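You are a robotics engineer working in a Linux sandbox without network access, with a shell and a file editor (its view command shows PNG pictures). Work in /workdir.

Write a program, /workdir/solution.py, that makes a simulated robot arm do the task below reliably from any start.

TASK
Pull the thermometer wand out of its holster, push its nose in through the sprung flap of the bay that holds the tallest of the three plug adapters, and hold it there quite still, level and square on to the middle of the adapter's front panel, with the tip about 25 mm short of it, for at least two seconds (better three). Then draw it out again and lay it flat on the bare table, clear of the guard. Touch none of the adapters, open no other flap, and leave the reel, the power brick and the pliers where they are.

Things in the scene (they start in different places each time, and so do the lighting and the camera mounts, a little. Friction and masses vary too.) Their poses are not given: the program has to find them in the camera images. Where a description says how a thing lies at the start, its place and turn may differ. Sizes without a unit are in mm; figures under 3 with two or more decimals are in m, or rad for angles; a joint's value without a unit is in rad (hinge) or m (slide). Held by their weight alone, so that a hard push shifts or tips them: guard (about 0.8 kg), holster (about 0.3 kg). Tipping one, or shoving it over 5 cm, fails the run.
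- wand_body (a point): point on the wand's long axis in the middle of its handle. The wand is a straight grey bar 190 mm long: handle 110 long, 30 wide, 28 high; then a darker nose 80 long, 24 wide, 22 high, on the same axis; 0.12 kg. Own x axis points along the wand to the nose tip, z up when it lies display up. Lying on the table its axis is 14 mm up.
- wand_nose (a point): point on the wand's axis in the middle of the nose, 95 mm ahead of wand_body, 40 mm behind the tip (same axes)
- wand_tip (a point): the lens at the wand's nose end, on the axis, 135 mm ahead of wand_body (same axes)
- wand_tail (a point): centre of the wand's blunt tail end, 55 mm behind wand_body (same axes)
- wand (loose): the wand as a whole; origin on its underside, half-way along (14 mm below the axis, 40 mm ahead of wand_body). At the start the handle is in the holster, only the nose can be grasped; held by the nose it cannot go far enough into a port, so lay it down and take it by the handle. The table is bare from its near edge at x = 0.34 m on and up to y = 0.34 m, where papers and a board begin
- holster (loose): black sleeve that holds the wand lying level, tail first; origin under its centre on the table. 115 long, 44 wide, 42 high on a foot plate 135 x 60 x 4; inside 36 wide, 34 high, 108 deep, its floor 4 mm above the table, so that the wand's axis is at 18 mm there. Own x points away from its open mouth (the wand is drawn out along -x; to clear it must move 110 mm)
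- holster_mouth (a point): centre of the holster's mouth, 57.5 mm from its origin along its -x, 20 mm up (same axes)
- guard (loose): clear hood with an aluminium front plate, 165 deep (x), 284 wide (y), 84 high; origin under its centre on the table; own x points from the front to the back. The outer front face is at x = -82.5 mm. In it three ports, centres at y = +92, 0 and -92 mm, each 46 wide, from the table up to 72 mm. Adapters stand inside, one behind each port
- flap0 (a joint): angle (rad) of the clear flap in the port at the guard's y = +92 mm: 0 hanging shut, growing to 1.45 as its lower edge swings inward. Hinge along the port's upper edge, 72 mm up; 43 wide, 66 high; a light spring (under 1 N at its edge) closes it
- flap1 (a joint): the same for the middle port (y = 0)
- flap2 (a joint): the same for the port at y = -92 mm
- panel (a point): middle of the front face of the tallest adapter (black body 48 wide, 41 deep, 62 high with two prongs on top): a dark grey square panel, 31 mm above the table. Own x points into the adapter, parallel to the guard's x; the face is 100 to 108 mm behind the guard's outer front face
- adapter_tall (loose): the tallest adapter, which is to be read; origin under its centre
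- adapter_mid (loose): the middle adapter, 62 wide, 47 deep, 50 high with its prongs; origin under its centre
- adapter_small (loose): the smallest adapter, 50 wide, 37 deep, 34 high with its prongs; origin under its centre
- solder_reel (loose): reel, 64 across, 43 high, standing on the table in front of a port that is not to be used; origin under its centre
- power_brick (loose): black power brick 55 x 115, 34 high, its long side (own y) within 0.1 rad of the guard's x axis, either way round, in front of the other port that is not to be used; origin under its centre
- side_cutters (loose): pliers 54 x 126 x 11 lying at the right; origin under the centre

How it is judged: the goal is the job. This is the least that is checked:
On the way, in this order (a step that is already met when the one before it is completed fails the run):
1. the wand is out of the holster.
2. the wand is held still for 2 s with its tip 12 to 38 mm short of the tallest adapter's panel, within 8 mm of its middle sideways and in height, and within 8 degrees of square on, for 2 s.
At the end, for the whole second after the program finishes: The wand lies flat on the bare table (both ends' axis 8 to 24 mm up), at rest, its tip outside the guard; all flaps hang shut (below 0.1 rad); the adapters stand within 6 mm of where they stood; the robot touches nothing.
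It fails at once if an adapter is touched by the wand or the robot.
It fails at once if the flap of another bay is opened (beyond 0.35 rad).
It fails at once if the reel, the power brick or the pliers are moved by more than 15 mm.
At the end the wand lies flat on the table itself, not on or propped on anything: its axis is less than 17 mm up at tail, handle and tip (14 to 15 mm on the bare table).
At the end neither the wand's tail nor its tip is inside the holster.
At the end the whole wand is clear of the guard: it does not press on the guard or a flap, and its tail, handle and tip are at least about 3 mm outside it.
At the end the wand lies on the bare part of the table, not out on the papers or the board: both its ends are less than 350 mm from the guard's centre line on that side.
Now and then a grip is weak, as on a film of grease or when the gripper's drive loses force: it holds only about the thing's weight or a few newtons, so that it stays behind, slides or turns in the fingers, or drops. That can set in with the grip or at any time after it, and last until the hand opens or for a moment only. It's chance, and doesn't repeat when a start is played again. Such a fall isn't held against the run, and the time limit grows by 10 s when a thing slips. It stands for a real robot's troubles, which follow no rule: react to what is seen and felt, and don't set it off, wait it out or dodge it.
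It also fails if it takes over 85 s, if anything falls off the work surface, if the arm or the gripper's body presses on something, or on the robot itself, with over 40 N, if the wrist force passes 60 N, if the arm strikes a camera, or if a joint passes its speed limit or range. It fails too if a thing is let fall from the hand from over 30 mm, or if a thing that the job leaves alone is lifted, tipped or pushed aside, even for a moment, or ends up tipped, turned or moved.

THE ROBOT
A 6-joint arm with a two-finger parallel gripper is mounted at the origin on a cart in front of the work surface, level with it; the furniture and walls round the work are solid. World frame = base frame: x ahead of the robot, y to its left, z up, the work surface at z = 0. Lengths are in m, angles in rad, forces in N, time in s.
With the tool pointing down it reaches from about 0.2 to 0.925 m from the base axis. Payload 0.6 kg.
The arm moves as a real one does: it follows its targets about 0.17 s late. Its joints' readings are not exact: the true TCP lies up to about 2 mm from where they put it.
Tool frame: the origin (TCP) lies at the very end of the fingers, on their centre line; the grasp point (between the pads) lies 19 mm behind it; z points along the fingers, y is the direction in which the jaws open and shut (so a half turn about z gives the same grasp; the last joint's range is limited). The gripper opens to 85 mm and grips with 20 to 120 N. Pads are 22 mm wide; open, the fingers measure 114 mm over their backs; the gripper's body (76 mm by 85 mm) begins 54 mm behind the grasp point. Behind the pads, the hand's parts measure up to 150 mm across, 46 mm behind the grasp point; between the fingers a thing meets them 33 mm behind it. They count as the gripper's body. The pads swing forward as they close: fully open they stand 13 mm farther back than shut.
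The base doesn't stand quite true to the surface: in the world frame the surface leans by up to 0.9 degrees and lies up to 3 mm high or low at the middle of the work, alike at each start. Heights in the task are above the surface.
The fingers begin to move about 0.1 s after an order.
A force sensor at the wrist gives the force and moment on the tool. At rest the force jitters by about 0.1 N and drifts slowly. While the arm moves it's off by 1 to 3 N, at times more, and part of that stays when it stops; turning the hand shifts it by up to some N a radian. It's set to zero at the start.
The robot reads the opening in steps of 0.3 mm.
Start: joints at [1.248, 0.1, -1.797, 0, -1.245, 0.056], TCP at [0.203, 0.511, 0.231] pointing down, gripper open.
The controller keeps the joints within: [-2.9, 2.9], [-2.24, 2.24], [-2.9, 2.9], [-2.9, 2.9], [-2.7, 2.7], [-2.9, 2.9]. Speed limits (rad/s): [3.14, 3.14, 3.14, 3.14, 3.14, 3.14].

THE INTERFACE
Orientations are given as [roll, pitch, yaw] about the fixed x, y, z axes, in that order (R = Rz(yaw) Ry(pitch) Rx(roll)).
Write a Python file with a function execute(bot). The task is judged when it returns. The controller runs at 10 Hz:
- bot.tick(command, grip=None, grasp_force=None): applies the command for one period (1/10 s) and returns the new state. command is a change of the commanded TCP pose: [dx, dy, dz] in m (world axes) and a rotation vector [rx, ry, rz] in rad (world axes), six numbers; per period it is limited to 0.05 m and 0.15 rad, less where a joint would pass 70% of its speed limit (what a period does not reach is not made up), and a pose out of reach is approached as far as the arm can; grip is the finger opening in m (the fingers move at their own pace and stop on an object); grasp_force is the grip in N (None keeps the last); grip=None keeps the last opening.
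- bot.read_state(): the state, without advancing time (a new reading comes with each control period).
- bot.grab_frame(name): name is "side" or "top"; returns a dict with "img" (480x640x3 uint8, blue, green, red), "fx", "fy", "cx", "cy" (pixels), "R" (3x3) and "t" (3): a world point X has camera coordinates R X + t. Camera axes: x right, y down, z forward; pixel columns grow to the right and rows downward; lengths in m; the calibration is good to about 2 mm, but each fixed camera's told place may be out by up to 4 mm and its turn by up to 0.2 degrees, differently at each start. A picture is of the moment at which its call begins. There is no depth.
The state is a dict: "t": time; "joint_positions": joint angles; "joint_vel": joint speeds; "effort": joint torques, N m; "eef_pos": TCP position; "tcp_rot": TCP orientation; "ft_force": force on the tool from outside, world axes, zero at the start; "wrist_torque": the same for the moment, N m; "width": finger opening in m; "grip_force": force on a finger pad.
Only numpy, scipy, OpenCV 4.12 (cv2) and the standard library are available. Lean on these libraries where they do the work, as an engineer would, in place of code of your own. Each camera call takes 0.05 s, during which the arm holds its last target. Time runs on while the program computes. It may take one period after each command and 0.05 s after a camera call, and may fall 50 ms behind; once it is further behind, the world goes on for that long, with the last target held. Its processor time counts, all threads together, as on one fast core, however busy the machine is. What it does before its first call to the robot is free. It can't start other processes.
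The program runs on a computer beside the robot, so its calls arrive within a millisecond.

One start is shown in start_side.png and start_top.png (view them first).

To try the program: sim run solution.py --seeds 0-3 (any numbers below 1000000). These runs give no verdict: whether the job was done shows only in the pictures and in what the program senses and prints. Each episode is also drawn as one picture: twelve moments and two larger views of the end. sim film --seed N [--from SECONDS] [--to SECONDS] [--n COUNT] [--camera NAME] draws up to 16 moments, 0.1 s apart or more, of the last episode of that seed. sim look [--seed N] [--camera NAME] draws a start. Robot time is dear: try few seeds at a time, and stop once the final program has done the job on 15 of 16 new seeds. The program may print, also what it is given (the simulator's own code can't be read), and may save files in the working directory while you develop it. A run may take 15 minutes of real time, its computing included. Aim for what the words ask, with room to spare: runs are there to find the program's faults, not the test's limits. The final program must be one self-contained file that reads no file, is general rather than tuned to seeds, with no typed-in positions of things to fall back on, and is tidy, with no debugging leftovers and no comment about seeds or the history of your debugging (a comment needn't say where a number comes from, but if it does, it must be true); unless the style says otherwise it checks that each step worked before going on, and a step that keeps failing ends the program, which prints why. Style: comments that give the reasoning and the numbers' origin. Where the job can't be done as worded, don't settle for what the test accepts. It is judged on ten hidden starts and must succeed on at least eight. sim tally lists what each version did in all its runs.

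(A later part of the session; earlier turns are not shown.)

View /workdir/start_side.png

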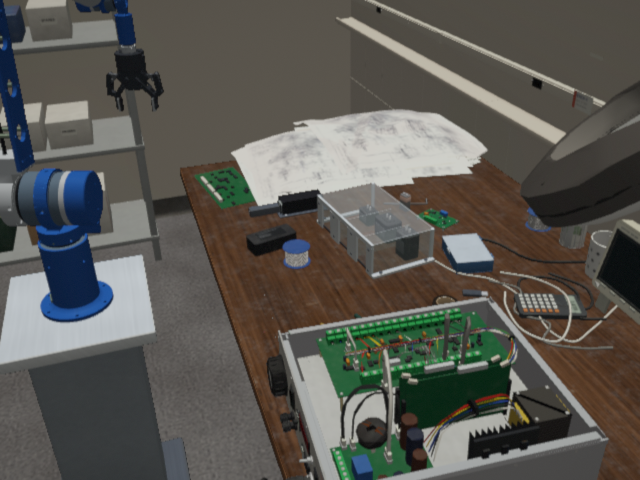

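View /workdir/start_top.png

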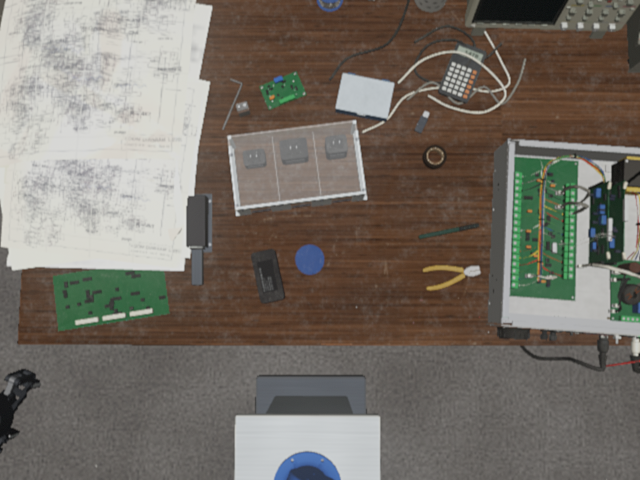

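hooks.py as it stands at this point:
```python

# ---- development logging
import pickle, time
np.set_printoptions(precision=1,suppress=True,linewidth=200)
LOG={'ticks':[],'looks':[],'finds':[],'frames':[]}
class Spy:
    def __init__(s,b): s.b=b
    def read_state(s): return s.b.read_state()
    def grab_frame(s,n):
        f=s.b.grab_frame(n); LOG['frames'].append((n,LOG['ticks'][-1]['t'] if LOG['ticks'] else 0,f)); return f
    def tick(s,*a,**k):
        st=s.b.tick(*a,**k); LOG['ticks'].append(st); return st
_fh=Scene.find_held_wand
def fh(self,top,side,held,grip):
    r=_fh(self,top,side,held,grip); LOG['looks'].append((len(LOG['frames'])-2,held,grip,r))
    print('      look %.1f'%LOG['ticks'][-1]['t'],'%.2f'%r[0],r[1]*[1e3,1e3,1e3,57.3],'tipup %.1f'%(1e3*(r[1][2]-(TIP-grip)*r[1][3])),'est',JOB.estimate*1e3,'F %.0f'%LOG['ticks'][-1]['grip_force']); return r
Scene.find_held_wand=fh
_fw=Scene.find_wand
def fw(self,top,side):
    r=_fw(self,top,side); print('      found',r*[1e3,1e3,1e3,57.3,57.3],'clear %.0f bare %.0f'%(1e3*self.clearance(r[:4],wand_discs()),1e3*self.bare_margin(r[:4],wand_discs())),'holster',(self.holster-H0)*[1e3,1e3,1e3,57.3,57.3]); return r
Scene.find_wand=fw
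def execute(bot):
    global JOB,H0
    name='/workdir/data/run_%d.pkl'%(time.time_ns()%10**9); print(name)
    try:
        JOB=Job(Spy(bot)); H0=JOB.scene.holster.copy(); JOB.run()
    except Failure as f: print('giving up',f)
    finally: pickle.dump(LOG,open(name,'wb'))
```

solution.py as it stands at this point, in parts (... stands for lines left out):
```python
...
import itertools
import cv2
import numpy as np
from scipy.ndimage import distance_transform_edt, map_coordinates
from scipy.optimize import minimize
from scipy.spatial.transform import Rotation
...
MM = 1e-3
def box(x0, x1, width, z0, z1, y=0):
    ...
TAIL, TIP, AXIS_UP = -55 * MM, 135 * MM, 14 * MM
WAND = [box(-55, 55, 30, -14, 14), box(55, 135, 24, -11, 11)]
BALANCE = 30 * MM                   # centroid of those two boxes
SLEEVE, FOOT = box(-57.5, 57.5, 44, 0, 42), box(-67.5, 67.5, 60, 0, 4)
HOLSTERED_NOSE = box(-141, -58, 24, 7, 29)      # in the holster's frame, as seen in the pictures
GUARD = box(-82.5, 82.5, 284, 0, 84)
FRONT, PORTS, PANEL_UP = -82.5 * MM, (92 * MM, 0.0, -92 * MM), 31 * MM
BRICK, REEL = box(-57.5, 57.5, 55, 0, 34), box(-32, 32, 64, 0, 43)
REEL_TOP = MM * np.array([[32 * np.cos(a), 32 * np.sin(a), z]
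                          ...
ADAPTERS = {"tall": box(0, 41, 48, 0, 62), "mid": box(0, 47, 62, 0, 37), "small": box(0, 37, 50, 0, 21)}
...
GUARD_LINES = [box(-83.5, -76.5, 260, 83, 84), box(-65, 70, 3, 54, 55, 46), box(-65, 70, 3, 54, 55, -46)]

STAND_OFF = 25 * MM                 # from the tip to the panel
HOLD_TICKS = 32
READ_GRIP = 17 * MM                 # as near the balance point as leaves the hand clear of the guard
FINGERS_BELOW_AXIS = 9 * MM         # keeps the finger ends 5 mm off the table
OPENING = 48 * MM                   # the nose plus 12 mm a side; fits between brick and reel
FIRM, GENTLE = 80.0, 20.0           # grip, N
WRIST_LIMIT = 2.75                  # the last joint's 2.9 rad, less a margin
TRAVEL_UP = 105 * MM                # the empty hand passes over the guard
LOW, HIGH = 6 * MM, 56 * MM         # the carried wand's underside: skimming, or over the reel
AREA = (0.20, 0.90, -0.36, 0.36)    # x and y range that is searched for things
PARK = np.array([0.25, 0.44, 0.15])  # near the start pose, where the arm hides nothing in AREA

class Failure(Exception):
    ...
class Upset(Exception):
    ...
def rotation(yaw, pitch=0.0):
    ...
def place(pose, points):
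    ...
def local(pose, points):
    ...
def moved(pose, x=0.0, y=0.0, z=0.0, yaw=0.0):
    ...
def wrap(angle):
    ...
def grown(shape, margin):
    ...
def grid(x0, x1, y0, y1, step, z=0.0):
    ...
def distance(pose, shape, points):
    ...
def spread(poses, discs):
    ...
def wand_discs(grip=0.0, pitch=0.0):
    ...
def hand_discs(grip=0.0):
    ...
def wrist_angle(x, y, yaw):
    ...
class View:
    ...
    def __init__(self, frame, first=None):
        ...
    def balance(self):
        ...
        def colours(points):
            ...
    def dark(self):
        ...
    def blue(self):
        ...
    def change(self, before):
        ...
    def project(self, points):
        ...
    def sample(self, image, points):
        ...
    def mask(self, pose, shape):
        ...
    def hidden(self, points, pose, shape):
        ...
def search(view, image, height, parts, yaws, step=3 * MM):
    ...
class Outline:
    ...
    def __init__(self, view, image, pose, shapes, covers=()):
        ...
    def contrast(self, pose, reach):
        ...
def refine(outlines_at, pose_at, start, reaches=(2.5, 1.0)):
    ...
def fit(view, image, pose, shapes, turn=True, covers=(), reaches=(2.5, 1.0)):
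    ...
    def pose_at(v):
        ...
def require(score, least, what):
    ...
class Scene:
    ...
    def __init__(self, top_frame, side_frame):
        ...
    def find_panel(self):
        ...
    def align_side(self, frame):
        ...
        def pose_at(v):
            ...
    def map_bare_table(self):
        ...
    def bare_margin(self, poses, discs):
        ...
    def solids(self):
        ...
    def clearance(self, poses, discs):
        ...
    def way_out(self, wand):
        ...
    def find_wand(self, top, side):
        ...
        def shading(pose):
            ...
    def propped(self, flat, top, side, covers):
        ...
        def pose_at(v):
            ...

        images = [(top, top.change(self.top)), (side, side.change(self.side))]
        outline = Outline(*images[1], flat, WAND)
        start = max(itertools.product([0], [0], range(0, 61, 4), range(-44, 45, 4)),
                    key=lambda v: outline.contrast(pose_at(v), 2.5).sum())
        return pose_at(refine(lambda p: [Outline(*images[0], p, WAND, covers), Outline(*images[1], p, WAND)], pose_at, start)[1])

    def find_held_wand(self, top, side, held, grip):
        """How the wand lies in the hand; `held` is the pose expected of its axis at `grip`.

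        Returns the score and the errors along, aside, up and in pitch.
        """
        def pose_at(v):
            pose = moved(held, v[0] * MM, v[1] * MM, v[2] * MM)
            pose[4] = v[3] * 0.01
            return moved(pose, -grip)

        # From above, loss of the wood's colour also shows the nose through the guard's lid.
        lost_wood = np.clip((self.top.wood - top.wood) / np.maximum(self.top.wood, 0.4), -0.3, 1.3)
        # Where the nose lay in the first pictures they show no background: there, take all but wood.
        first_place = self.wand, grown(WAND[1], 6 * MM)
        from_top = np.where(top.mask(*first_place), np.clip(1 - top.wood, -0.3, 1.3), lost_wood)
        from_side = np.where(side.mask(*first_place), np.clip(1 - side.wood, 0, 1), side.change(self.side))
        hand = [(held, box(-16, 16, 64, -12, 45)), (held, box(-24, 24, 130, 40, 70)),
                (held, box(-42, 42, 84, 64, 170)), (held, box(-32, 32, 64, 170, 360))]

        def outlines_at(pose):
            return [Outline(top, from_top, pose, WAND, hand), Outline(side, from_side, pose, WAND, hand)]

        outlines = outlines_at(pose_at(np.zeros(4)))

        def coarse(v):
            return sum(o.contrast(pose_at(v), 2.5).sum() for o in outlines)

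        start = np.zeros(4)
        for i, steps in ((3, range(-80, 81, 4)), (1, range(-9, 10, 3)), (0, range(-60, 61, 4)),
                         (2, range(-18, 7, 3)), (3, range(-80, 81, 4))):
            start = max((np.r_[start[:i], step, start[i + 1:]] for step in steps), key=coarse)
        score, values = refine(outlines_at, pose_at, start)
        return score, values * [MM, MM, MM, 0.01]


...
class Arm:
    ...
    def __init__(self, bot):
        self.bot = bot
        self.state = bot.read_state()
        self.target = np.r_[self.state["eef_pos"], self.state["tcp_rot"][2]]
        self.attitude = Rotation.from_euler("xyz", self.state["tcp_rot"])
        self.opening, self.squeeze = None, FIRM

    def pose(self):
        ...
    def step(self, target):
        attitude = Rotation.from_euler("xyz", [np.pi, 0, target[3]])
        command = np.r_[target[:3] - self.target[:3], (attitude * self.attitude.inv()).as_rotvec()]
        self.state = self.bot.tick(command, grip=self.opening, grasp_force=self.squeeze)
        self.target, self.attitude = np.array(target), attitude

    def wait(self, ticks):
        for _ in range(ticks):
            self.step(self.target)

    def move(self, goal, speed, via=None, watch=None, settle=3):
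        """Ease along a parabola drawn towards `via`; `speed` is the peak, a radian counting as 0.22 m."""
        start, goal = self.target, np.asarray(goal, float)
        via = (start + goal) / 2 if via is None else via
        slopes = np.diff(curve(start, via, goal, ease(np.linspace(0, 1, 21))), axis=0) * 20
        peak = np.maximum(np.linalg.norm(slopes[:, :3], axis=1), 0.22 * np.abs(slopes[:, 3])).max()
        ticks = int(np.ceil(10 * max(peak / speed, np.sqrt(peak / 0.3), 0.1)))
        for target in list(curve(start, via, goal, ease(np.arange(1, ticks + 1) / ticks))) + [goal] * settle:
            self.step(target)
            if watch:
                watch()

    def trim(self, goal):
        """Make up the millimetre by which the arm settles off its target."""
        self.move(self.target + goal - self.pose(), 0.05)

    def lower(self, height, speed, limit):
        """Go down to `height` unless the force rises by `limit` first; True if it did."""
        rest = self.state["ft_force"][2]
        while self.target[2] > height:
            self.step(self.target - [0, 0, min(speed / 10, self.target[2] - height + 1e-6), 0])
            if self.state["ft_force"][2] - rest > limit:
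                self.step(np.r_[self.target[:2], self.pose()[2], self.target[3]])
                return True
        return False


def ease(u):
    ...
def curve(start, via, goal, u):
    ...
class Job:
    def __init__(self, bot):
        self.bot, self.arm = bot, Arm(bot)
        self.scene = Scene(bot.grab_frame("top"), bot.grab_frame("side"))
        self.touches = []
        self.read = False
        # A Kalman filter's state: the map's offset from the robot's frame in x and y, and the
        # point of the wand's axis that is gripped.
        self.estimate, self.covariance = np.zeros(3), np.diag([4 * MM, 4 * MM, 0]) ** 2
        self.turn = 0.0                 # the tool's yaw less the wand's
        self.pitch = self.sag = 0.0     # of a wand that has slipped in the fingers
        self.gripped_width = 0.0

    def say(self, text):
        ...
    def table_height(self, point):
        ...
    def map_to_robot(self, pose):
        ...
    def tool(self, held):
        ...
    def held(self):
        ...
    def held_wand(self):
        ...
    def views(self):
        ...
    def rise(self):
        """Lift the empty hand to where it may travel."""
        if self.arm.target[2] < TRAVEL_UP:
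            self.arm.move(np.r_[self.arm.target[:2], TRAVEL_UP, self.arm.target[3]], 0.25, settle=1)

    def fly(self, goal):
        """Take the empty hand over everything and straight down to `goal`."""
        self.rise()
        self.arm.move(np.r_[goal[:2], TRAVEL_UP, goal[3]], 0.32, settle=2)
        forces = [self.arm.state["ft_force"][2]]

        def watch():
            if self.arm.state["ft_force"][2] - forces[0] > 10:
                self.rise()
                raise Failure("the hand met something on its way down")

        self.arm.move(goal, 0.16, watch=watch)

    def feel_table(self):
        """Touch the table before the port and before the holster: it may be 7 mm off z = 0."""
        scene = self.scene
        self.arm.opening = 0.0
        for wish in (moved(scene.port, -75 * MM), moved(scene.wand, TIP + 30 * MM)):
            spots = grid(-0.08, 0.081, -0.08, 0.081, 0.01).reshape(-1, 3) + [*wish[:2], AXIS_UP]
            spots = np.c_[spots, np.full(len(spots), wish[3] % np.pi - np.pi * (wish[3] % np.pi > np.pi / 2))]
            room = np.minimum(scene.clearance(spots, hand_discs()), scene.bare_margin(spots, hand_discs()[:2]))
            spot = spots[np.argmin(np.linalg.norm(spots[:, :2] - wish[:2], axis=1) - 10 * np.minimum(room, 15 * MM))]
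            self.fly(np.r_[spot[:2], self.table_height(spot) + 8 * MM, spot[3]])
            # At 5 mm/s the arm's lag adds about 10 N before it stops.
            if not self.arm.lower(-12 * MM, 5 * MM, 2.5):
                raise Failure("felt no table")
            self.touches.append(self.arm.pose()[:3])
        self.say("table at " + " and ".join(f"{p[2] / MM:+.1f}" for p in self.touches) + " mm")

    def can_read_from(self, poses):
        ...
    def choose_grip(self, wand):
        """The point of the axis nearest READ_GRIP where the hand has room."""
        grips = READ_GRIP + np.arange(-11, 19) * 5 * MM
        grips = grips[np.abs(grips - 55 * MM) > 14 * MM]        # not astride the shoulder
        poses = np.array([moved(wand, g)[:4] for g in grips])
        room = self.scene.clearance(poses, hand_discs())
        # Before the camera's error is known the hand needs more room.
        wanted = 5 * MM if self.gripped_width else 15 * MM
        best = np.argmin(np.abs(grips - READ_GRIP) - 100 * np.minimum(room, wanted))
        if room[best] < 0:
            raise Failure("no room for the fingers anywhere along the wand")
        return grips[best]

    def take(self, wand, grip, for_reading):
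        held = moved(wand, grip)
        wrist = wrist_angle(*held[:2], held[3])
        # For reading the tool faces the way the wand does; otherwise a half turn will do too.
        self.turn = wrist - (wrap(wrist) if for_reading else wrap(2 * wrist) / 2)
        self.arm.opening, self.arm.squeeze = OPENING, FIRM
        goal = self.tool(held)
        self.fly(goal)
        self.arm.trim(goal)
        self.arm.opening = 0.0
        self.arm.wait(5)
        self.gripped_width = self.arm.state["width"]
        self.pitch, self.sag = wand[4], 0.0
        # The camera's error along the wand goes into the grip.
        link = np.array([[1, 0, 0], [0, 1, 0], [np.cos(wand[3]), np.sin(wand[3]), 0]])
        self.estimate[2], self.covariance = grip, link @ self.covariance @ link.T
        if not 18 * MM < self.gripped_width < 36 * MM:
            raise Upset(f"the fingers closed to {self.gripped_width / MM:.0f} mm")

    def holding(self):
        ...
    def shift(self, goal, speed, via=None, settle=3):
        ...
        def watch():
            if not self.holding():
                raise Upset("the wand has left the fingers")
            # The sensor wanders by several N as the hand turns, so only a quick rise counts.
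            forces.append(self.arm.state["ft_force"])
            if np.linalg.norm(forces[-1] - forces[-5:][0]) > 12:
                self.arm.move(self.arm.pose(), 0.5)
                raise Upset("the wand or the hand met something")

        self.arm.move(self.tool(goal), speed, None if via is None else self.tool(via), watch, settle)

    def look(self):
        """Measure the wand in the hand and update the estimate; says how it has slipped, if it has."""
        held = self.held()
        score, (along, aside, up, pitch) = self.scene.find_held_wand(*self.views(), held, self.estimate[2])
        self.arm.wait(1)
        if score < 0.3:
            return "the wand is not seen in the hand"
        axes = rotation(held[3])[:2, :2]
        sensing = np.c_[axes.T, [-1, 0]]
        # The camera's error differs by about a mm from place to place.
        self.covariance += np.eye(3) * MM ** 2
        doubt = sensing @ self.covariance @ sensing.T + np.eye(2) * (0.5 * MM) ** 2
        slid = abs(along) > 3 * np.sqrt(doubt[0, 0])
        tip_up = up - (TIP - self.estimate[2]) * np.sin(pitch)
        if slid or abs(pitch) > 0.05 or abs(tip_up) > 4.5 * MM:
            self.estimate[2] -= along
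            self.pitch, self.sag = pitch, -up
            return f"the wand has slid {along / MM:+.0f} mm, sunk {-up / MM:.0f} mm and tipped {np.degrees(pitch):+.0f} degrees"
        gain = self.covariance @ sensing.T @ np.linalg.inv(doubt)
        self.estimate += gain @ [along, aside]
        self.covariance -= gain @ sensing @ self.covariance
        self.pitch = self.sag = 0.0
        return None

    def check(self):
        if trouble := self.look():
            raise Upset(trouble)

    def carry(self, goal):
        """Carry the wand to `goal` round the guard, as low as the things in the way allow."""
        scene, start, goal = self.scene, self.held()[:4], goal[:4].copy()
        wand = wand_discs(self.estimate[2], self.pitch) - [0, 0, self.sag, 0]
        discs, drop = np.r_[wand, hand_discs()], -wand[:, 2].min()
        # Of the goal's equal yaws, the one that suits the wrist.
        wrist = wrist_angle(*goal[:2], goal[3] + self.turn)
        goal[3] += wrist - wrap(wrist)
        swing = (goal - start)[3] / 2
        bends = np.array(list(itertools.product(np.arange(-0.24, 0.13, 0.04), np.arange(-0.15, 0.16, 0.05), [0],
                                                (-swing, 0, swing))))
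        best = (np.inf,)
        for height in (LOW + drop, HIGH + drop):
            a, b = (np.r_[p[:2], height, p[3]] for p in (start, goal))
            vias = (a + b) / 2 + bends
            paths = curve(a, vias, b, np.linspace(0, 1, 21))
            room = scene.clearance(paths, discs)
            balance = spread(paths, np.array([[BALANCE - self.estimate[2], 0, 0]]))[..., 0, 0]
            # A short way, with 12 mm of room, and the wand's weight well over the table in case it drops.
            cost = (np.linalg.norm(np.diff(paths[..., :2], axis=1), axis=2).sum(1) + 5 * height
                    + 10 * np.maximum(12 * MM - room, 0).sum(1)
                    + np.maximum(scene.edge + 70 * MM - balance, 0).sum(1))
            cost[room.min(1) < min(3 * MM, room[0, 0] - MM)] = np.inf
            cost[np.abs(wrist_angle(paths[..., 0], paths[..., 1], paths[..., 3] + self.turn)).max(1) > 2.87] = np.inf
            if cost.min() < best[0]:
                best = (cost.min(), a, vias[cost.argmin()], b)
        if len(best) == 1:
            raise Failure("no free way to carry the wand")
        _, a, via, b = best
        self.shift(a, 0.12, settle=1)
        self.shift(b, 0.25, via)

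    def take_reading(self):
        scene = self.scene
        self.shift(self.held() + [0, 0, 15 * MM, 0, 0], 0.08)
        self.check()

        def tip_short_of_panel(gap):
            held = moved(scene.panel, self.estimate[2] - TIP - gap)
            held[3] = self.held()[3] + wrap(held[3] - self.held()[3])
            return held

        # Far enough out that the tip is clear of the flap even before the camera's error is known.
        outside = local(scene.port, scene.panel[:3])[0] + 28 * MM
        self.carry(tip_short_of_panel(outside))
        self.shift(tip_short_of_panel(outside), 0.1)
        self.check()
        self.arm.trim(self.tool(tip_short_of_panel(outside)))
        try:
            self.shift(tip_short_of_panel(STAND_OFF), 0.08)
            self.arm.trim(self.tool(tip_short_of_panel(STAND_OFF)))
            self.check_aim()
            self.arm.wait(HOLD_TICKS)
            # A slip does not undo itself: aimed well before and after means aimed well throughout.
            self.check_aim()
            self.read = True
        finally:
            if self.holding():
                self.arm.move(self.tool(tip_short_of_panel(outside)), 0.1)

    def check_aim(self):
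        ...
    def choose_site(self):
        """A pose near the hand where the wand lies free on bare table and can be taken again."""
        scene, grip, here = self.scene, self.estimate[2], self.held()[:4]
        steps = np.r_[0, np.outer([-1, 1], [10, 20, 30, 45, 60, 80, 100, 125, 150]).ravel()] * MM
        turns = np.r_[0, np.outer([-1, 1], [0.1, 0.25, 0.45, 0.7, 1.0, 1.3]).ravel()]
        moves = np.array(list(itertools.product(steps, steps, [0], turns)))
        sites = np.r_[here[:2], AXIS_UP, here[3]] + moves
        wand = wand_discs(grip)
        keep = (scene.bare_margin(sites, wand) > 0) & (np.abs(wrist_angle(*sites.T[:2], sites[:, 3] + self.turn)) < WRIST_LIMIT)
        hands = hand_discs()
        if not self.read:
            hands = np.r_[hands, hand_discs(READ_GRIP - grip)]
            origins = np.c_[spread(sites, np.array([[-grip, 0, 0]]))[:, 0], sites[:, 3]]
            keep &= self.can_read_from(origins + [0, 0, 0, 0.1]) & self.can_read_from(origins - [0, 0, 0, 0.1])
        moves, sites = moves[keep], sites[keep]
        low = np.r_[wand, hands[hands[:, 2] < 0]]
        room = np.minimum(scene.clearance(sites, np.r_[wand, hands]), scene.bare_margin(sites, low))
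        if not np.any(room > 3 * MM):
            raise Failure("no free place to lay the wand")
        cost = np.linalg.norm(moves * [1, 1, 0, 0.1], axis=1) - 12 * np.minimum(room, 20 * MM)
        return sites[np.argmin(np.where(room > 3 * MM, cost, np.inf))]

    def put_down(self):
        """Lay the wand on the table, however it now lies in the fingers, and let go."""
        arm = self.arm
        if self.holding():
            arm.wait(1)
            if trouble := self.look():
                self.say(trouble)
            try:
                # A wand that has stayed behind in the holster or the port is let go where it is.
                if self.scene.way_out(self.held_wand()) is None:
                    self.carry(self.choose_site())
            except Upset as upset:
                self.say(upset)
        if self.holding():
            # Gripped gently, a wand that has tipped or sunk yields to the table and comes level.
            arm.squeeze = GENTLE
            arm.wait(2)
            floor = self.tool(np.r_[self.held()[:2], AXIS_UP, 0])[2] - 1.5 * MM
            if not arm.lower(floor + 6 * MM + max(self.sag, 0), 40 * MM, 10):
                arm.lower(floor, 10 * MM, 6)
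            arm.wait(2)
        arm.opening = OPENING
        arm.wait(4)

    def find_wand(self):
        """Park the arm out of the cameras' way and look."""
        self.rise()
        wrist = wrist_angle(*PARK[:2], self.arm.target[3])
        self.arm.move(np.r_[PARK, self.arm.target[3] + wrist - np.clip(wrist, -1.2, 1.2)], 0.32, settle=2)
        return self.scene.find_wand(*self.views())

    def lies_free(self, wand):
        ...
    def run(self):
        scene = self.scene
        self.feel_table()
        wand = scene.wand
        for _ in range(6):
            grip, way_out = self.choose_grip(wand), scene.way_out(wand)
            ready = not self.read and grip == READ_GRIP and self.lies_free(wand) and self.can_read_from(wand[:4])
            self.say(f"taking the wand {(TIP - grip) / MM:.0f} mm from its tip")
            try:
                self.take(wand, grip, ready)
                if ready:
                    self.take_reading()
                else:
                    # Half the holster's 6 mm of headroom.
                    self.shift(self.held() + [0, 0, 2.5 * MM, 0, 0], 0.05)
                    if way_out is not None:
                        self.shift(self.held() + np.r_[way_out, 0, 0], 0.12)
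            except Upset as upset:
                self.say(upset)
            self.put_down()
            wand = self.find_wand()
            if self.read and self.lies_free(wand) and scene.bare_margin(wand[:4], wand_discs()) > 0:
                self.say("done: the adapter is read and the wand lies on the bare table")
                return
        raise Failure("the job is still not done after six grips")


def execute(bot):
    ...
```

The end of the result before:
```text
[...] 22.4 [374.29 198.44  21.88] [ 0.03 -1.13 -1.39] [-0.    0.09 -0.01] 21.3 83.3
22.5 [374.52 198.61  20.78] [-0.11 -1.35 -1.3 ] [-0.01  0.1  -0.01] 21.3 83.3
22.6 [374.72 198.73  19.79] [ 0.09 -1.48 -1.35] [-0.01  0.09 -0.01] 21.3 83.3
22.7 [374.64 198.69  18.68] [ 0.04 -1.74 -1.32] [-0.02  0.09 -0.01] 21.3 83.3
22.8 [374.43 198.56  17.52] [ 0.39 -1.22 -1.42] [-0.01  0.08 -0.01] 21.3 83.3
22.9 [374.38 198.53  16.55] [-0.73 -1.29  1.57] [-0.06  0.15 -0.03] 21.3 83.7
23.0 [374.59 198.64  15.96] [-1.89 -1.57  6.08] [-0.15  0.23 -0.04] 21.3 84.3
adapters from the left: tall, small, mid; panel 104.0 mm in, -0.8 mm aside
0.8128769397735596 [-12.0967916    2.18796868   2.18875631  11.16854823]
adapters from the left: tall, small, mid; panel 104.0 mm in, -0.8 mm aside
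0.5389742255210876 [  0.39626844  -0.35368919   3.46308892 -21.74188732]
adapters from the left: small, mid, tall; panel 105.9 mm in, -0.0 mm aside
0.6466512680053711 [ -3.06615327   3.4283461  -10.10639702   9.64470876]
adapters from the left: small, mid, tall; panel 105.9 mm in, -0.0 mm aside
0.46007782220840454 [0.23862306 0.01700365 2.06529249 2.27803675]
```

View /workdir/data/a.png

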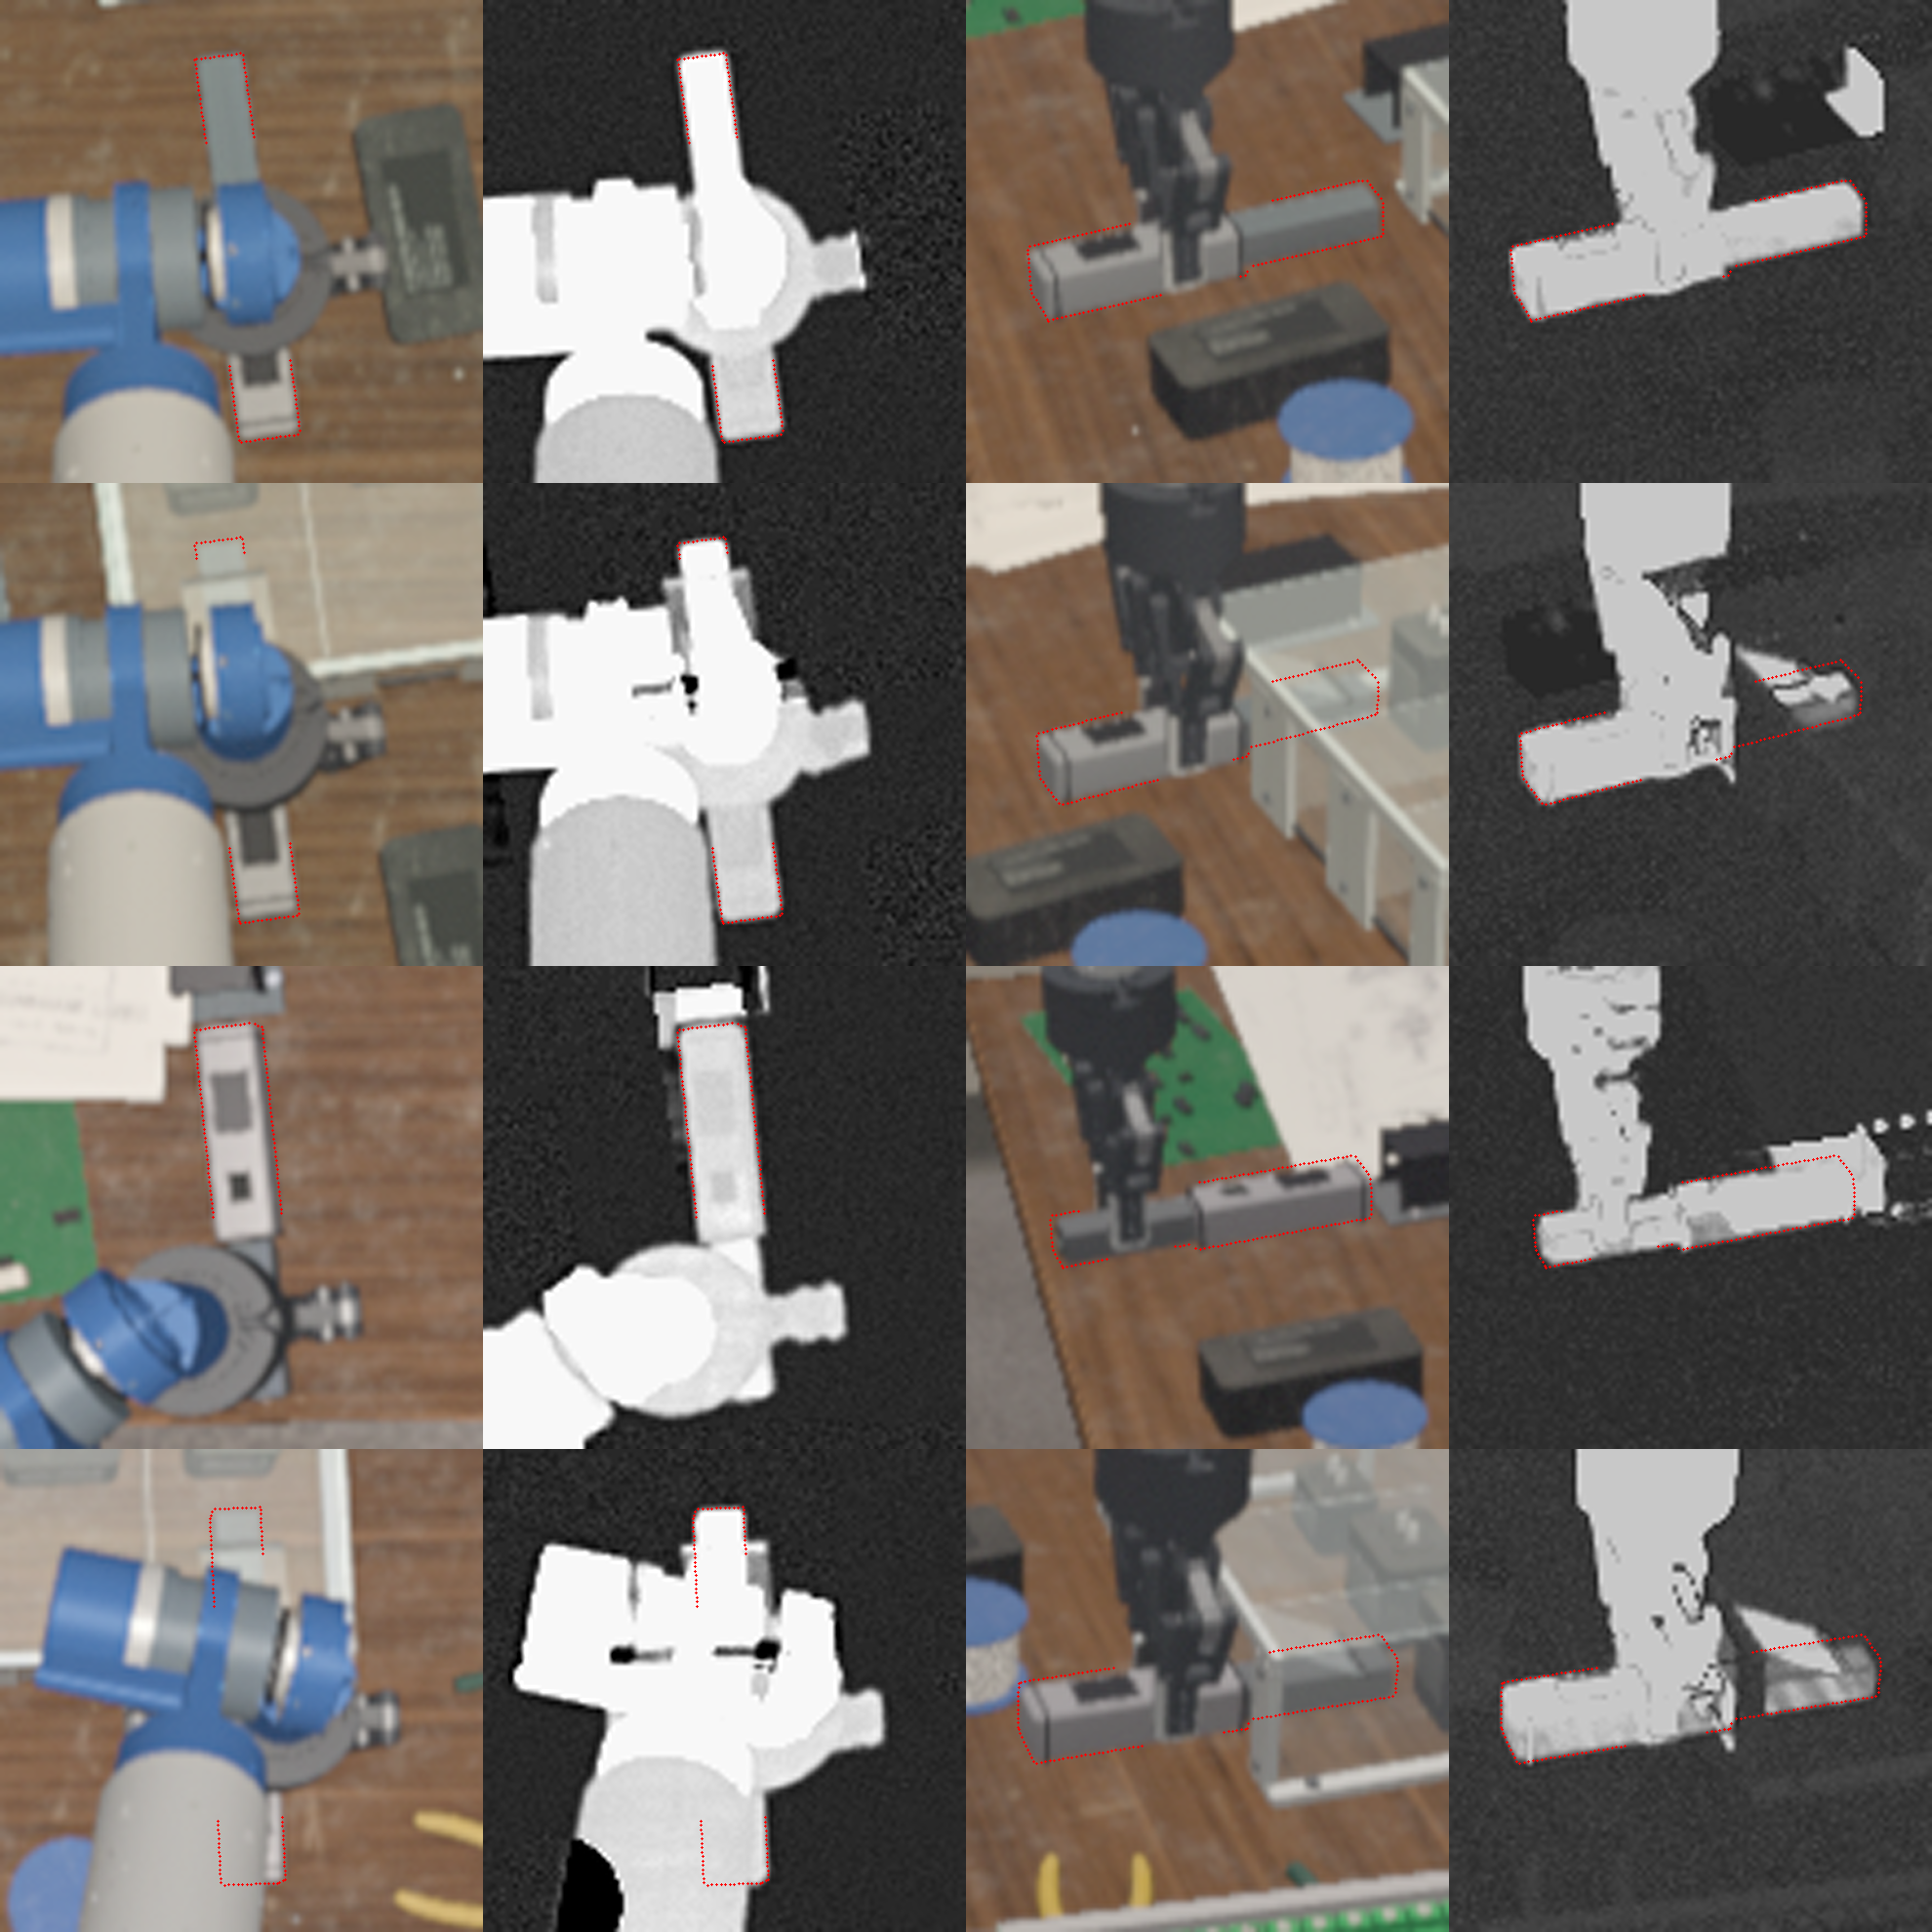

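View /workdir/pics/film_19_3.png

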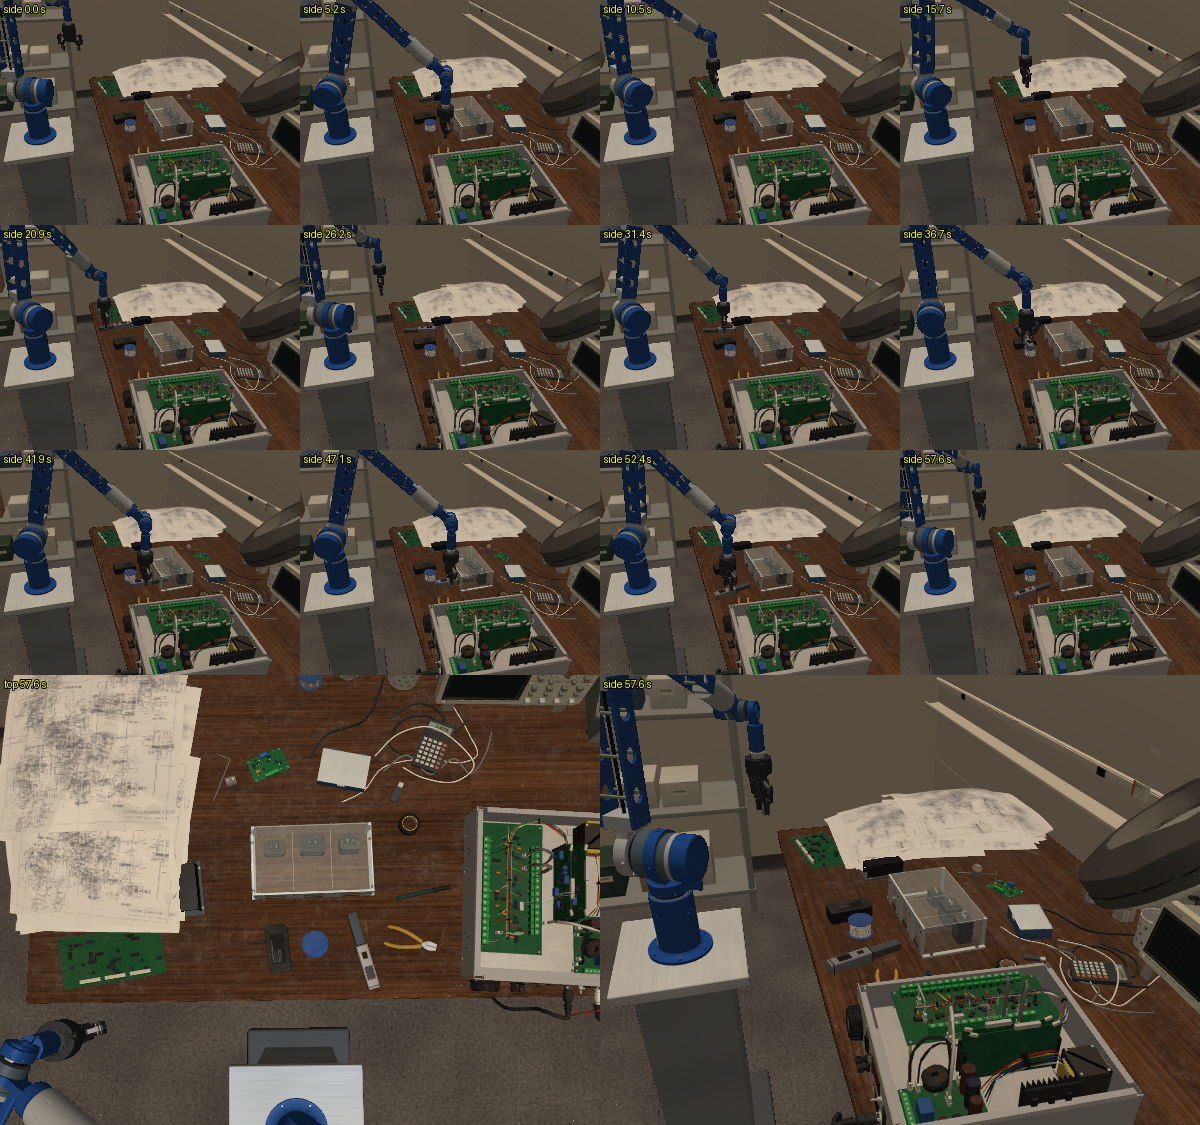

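```bash
cd /workdir; cat > ed.py <<'E'
s=open('/workdir/solution.py').read()
def R(a,b):
    global s
    assert s.count(a)==1,(a,s.count(a)); s=s.replace(a,b)
def B(a,b,new):
    global s
    assert s.count(a)==1,(a,s.count(a)); i=s.index(a); j=s.index(b,i); s=s[:i]+new+s[j:]
def W(): open('/workdir/solution.py','w').write(s)
E
cat > e1.py <<'E'
import ed; from ed import R,B,W
R('FIRM, GENTLE = 80.0, 20.0           # grip, N','SQUEEZE = 55.0                      # N: holds the wand level by its nose, yet lets the table right it')
R('self.opening, self.squeeze = None, FIRM','self.opening = None')
R('grasp_force=self.squeeze','grasp_force=SQUEEZE')
R('self.arm.opening, self.arm.squeeze = OPENING, FIRM','self.arm.opening = OPENING')
B('    def move(self, goal, speed','        for target in list','''    def move(self, goal, speed, via=None, watch=None, settle=3):
        """Ease along a parabola drawn towards `via`, at no more than `speed` and 2 m/s^2."""
        start, goal = self.target, np.asarray(goal, float)
        via = (start + goal) / 2 if via is None else via
        path = curve(start, via, goal, ease(np.linspace(0, 1, 21)))
        slopes = 20 * np.abs(np.diff(np.c_[path, wrist_angle(*path.T[[0, 1, 3]])], axis=0))
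        peak = np.linalg.norm(slopes[:, :3], axis=1).max()
        # The controller drops whatever exceeds 1.5 rad/s of the tool or 2.2 rad/s of a joint.
        seconds = max(peak / speed, np.sqrt(2 * peak), slopes[:, 3].max() / 1.42, slopes[:, 4].max() / 1.9, 0.1)
        ticks = int(np.ceil(10 * seconds))
''')
R('''            if self.state["ft_force"][2] - rest > limit:
                self.step(np.r_[self.target[:2], self.pose()[2], self.target[3]])
                return True
''','''            if self.state["ft_force"][2] - rest > limit:
                # Stop where the tool is. The arm lags, so a true contact is still felt a tick later.
                self.step(np.r_[self.target[:2], self.pose()[2], self.target[3]])
                if self.state["ft_force"][2] - rest > limit / 2:
                    return True
''')
R('TRAVEL_UP, self.arm.target[3]], 0.25, settle=1)','TRAVEL_UP, self.arm.target[3]], 0.3, settle=0)')
R('goal[3]], 0.32, settle=2)','goal[3]], 0.45, settle=1)')
R('self.arm.move(goal, 0.16, watch=watch)','self.arm.move(goal, 0.2, watch=watch)')
R('self.table_height(spot) + 8 * MM','self.table_height(spot) + 7 * MM')
R('''# At 5 mm/s the arm's lag adds about 10 N before it stops.
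            if not self.arm.lower(-12 * MM, 5 * MM, 2.5):''','''# At 7 mm/s the arm's lag adds under 20 N before it stops (it yields about 10 N a mm).
            if not self.arm.lower(-12 * MM, 7 * MM, 2.5):''')
R('''        goal = self.tool(held)
        self.fly(goal)
        self.arm.trim(goal)
''','''        self.fly(self.tool(held))
        if for_reading:
            self.arm.trim(self.tool(held))
''')
R('self.arm.wait(5)','self.arm.wait(4)')
R('''                raise Upset("the wand has left the fingers")
''','''                raise Upset("the wand has left the fingers")
            if self.reading and self.arm.state["grip_force"] < SQUEEZE / 3:
                raise Upset("the grip has gone weak")
''')
R('''        self.read = False
''','''        self.reading = self.read = False        # a reading is under way; one has been made
''')
R('''        self.gripped_width = 0.0
''','''        self.tail_up = 0.0              # the tail's height error at the last good look
''')
R('''        wanted = 5 * MM if self.gripped_width else 15 * MM
''','''        wanted = 15 * MM if wand is self.scene.wand else 5 * MM
''')
R('''        self.gripped_width = self.arm.state["width"]
''','')
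R('''        if not 18 * MM < self.gripped_width < 36 * MM:
            raise Upset(f"the fingers closed to {self.gripped_width / MM:.0f} mm")''','''        if not 18 * MM < self.arm.state["width"] < 36 * MM:
            raise Upset(f"the fingers closed to {self.arm.state['width'] / MM:.0f} mm")''')
# in-hand looks
R('def find_held_wand(self, top, side, held, grip):','def find_held_wand(self, top, side, held, grip, in_port):')
R('''            return [Outline(top, from_top, pose, WAND, hand), Outline(side, from_side, pose, WAND, hand)]
''','''            # From the side, the front plate and the flap confuse a nose that is in the port.
            shapes, covers = (WAND[:1], hand + [(pose, WAND[1])]) if in_port else (WAND, hand)
            return [Outline(top, from_top, pose, WAND, hand), Outline(side, from_side, pose, shapes, covers)]
''')
B('    def look(self):','    def carry(','''    def look(self, leeway=7 * MM, in_port=False):
        """Measure the wand in the hand and update the estimate; says how it has slipped, if it has.

        `leeway` is for the tip's height. In the port that is not seen, so the tail must stay as it was.
        """
        held, grip = self.held(), self.estimate[2]
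        score, (along, aside, up, pitch) = self.scene.find_held_wand(*self.views(), held, grip, in_port)
        if score < 0.3:
            return "the wand is not seen in the hand"
        sensing = np.c_[rotation(held[3])[:2, :2].T, [-1, 0]]
        # The camera's error differs by about a mm from place to place.
        self.covariance += np.eye(3) * MM ** 2
        doubt = sensing @ self.covariance @ sensing.T + np.eye(2) * (0.5 * MM) ** 2
        tail_up, tip_up = up - (np.array([TAIL, TIP]) - grip) * np.sin(pitch)
        off_level = abs(tail_up - self.tail_up) > 2.5 * MM if in_port else abs(tip_up) > leeway
        if off_level or abs(pitch) > 0.06 or abs(along) > 3 * np.sqrt(doubt[0, 0]):
            self.estimate[2] -= along
            self.pitch, self.sag = pitch, -up
            return (f"the wand has slid {along / MM:+.0f} mm, sunk {-up / MM:+.0f} mm "
                    f"and tipped {np.degrees(pitch):+.0f} degrees in the fingers")
        gain = self.covariance @ sensing.T @ np.linalg.inv(doubt)
        self.estimate += gain @ [along, aside]
        self.covariance -= gain @ sensing @ self.covariance
        self.pitch = self.sag = 0.0
        if not in_port:
            self.tail_up = tail_up
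        return None

    def check(self, **how):
        if trouble := self.look(**how):
            raise Upset(trouble)

''')
R('''        best = (np.inf,)
''','''        best, least = (np.inf,), min(3 * MM, scene.clearance(start, discs) - MM)
''')
R('room.min(1) < min(3 * MM, room[0, 0] - MM)]','room.min(1) < least]')
R('''        self.shift(a, 0.12, settle=1)
        self.shift(b, 0.25, via)
''','''        self.shift(a, 0.15, settle=1)
        self.shift(b, 0.3, via, settle=2)
''')
R('''        self.shift(tip_short_of_panel(outside), 0.1)
        self.check()
''','''        self.shift(tip_short_of_panel(outside), 0.15)
        self.check(leeway=4.5 * MM)
''')
R('''        self.arm.trim(self.tool(tip_short_of_panel(outside)))
''','''        self.shift(tip_short_of_panel(outside), 0.05, settle=1)
''')
R('tip_short_of_panel(STAND_OFF), 0.08)','tip_short_of_panel(STAND_OFF), 0.1)')
R('tip_short_of_panel(outside)), 0.1)\n','tip_short_of_panel(outside)), 0.12)\n')
R('''        self.check()
        gap,''','''        self.check(in_port=True)
        gap,''')
R('''        cost = np.linalg.norm(moves * [1, 1, 0, 0.1], axis=1) - 12 * np.minimum(room, 20 * MM)
''','''        # Near the hand, with 15 mm of room, and if it can be, 40 mm in from the table's edge.
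        overhang = np.maximum(scene.edge + 50 * MM - spread(sites, wand)[..., 0].min(1), 0)
        cost = np.linalg.norm(moves * [1, 1, 0, 0.1], axis=1) - 12 * np.minimum(room, 15 * MM) + 2 * overhang
''')
B('            # Gripped gently','        arm.opening = OPENING','''            # Pressed on the table with a few N, a wand that has tipped turns level in the fingers.
            floor = self.tool(np.r_[self.held()[:2], AXIS_UP, 0])[2] - 1.5 * MM
            if not arm.lower(floor + 4 * MM + max(self.sag, 0), 40 * MM, 15):
                arm.lower(floor, 10 * MM, 6)
            arm.wait(1)
''')
R('''        arm = self.arm
        if self.holding():
            arm.wait(1)
''','''        arm, self.reading = self.arm, False
        if self.holding():
''')
R('''        arm.wait(4)

    def find''','''        arm.wait(3)

    def find''')
R('''            raise Upset("the grip has gone weak")''','''            raise Upset("the grip has gone weak")''')
R('''        scene = self.scene
        self.shift(self.held() + [0, 0, 15''','''        scene, self.reading = self.scene, True
        self.shift(self.held() + [0, 0, 15''')
R('''            except Upset as upset:
                self.say(upset)
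            self.put_down()''','''            except Upset as upset:
                self.say(upset)
                self.arm.wait(3)
            self.put_down()''')
B('''        wrist = wrist_angle(*PARK[:2]''','''        return self.scene.find_wand''','''        # On the way, turn the wrist half-way to where the grip for reading will need it.
        x, y, _, yaw = self.arm.target
        wrist = (wrist_angle(x, y, yaw) + wrap(wrist_angle(x, y, yaw - self.turn))) / 2
        self.arm.move(np.r_[PARK, wrist_angle(*PARK[:2], 0) - wrist], 0.45, settle=1)
''')
R('2.5 * MM, 0, 0], 0.05)','2.5 * MM, 0, 0], 0.05, settle=2)')
R('np.r_[way_out, 0, 0], 0.12)','np.r_[way_out, 0, 0], 0.15)')
W()
E
python3 e1.py; sed -i 's/def fh(self,top,side,held,grip):/def fh(self,top,side,held,grip,ip):/; s/r=_fh(self,top,side,held,grip)/r=_fh(self,top,side,held,grip,ip)/; s/.est.,JOB/"tailup %.1f"%(1e3*(r[1][2]-(TAIL-grip)*r[1][3])),"est",JOB/' hooks.py
cat > t4.py <<'E'
import pickle,glob,numpy as np,solution as S
np.set_printoptions(precision=1,suppress=True,linewidth=200)
for fn in sorted(glob.glob('data/run_*.pkl')):
    L=pickle.load(open(fn,'rb')); F=L['frames']; sc=S.Scene(F[0][2],F[1][2])
    for k,held,grip,_ in L['looks']:
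        d=S.local(sc.port,S.place(held,[S.TIP-grip,0,0]))
        if d[0]<-.05 or abs(d[1])>.02: continue
        s,v=sc.find_held_wand(S.View(F[k][2],sc.top),S.View(F[k+1][2],sc.side),held,grip,d[0]>.03)
        print(d[0]>.03,'%.2f'%s,v*[1e3,1e3,1e3,57.3],'tail %.1f'%(1e3*(v[2]-(S.TAIL-grip)*v[3])))
E
python3 t4.py
```

```text
adapters from the left: tall, small, mid; panel 104.0 mm in, -0.8 mm aside
False 0.81 [-12.1   2.2   2.2   0.6] tail 3.0
True 0.79 [ 0.7 -0.3  2.7 -0.2] tail 2.4
False 0.82 [-0.5 -0.1  2.1  0.6] tail 2.9
False 0.83 [ 0.1 -0.2  2.1  0.2] tail 2.4
True 0.80 [ 0.9 -0.3  2.7 -0.4] tail 2.1
True 0.79 [-0.3 -0.2  3.  -0.8] tail 2.0
False 0.82 [-0.6  0.1  2.1  0.2] tail 2.3
False 0.83 [-0.1 -0.1  2.1  0.2] tail 2.3
True 0.79 [ 0.9 -0.3  2.6 -0.4] tail 2.1
adapters from the left: mid, tall, small; panel 106.8 mm in, +2.5 mm aside
False 0.75 [ 5.8 -1.   1.3  0.6] tail 2.1
True 0.60 [ 1.3 -0.5  0.9  0.7] tail 1.7
True 0.61 [ 0.7 -0.1  1.   0.6] tail 1.7
False 0.75 [-0.6  0.2  1.1  0.6] tail 1.9
adapters from the left: small, mid, tall; panel 105.9 mm in, -0.0 mm aside
False 0.70 [-0.2 -1.1  1.6  0.7] tail 2.5
True 0.58 [ 0.2  0.1  2.7 -0.7] tail 1.7
True 0.57 [-0.  -0.3  3.  -0.7] tail 2.1
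False 0.69 [-0.9 -0.   1.8  0.7] tail 2.7
adapters from the left: small, tall, mid; panel 105.2 mm in, +0.6 mm aside
False 0.78 [ 0.2 -0.9  1.3  0.5] tail 2.0
True 0.62 [ 0.1  0.   3.  -0.2] tail 2.7
True 0.61 [ 0.1 -0.1  3.  -0.2] tail 2.7
False 0.78 [-0.1 -0.   1.5  0.6] tail 2.2
```

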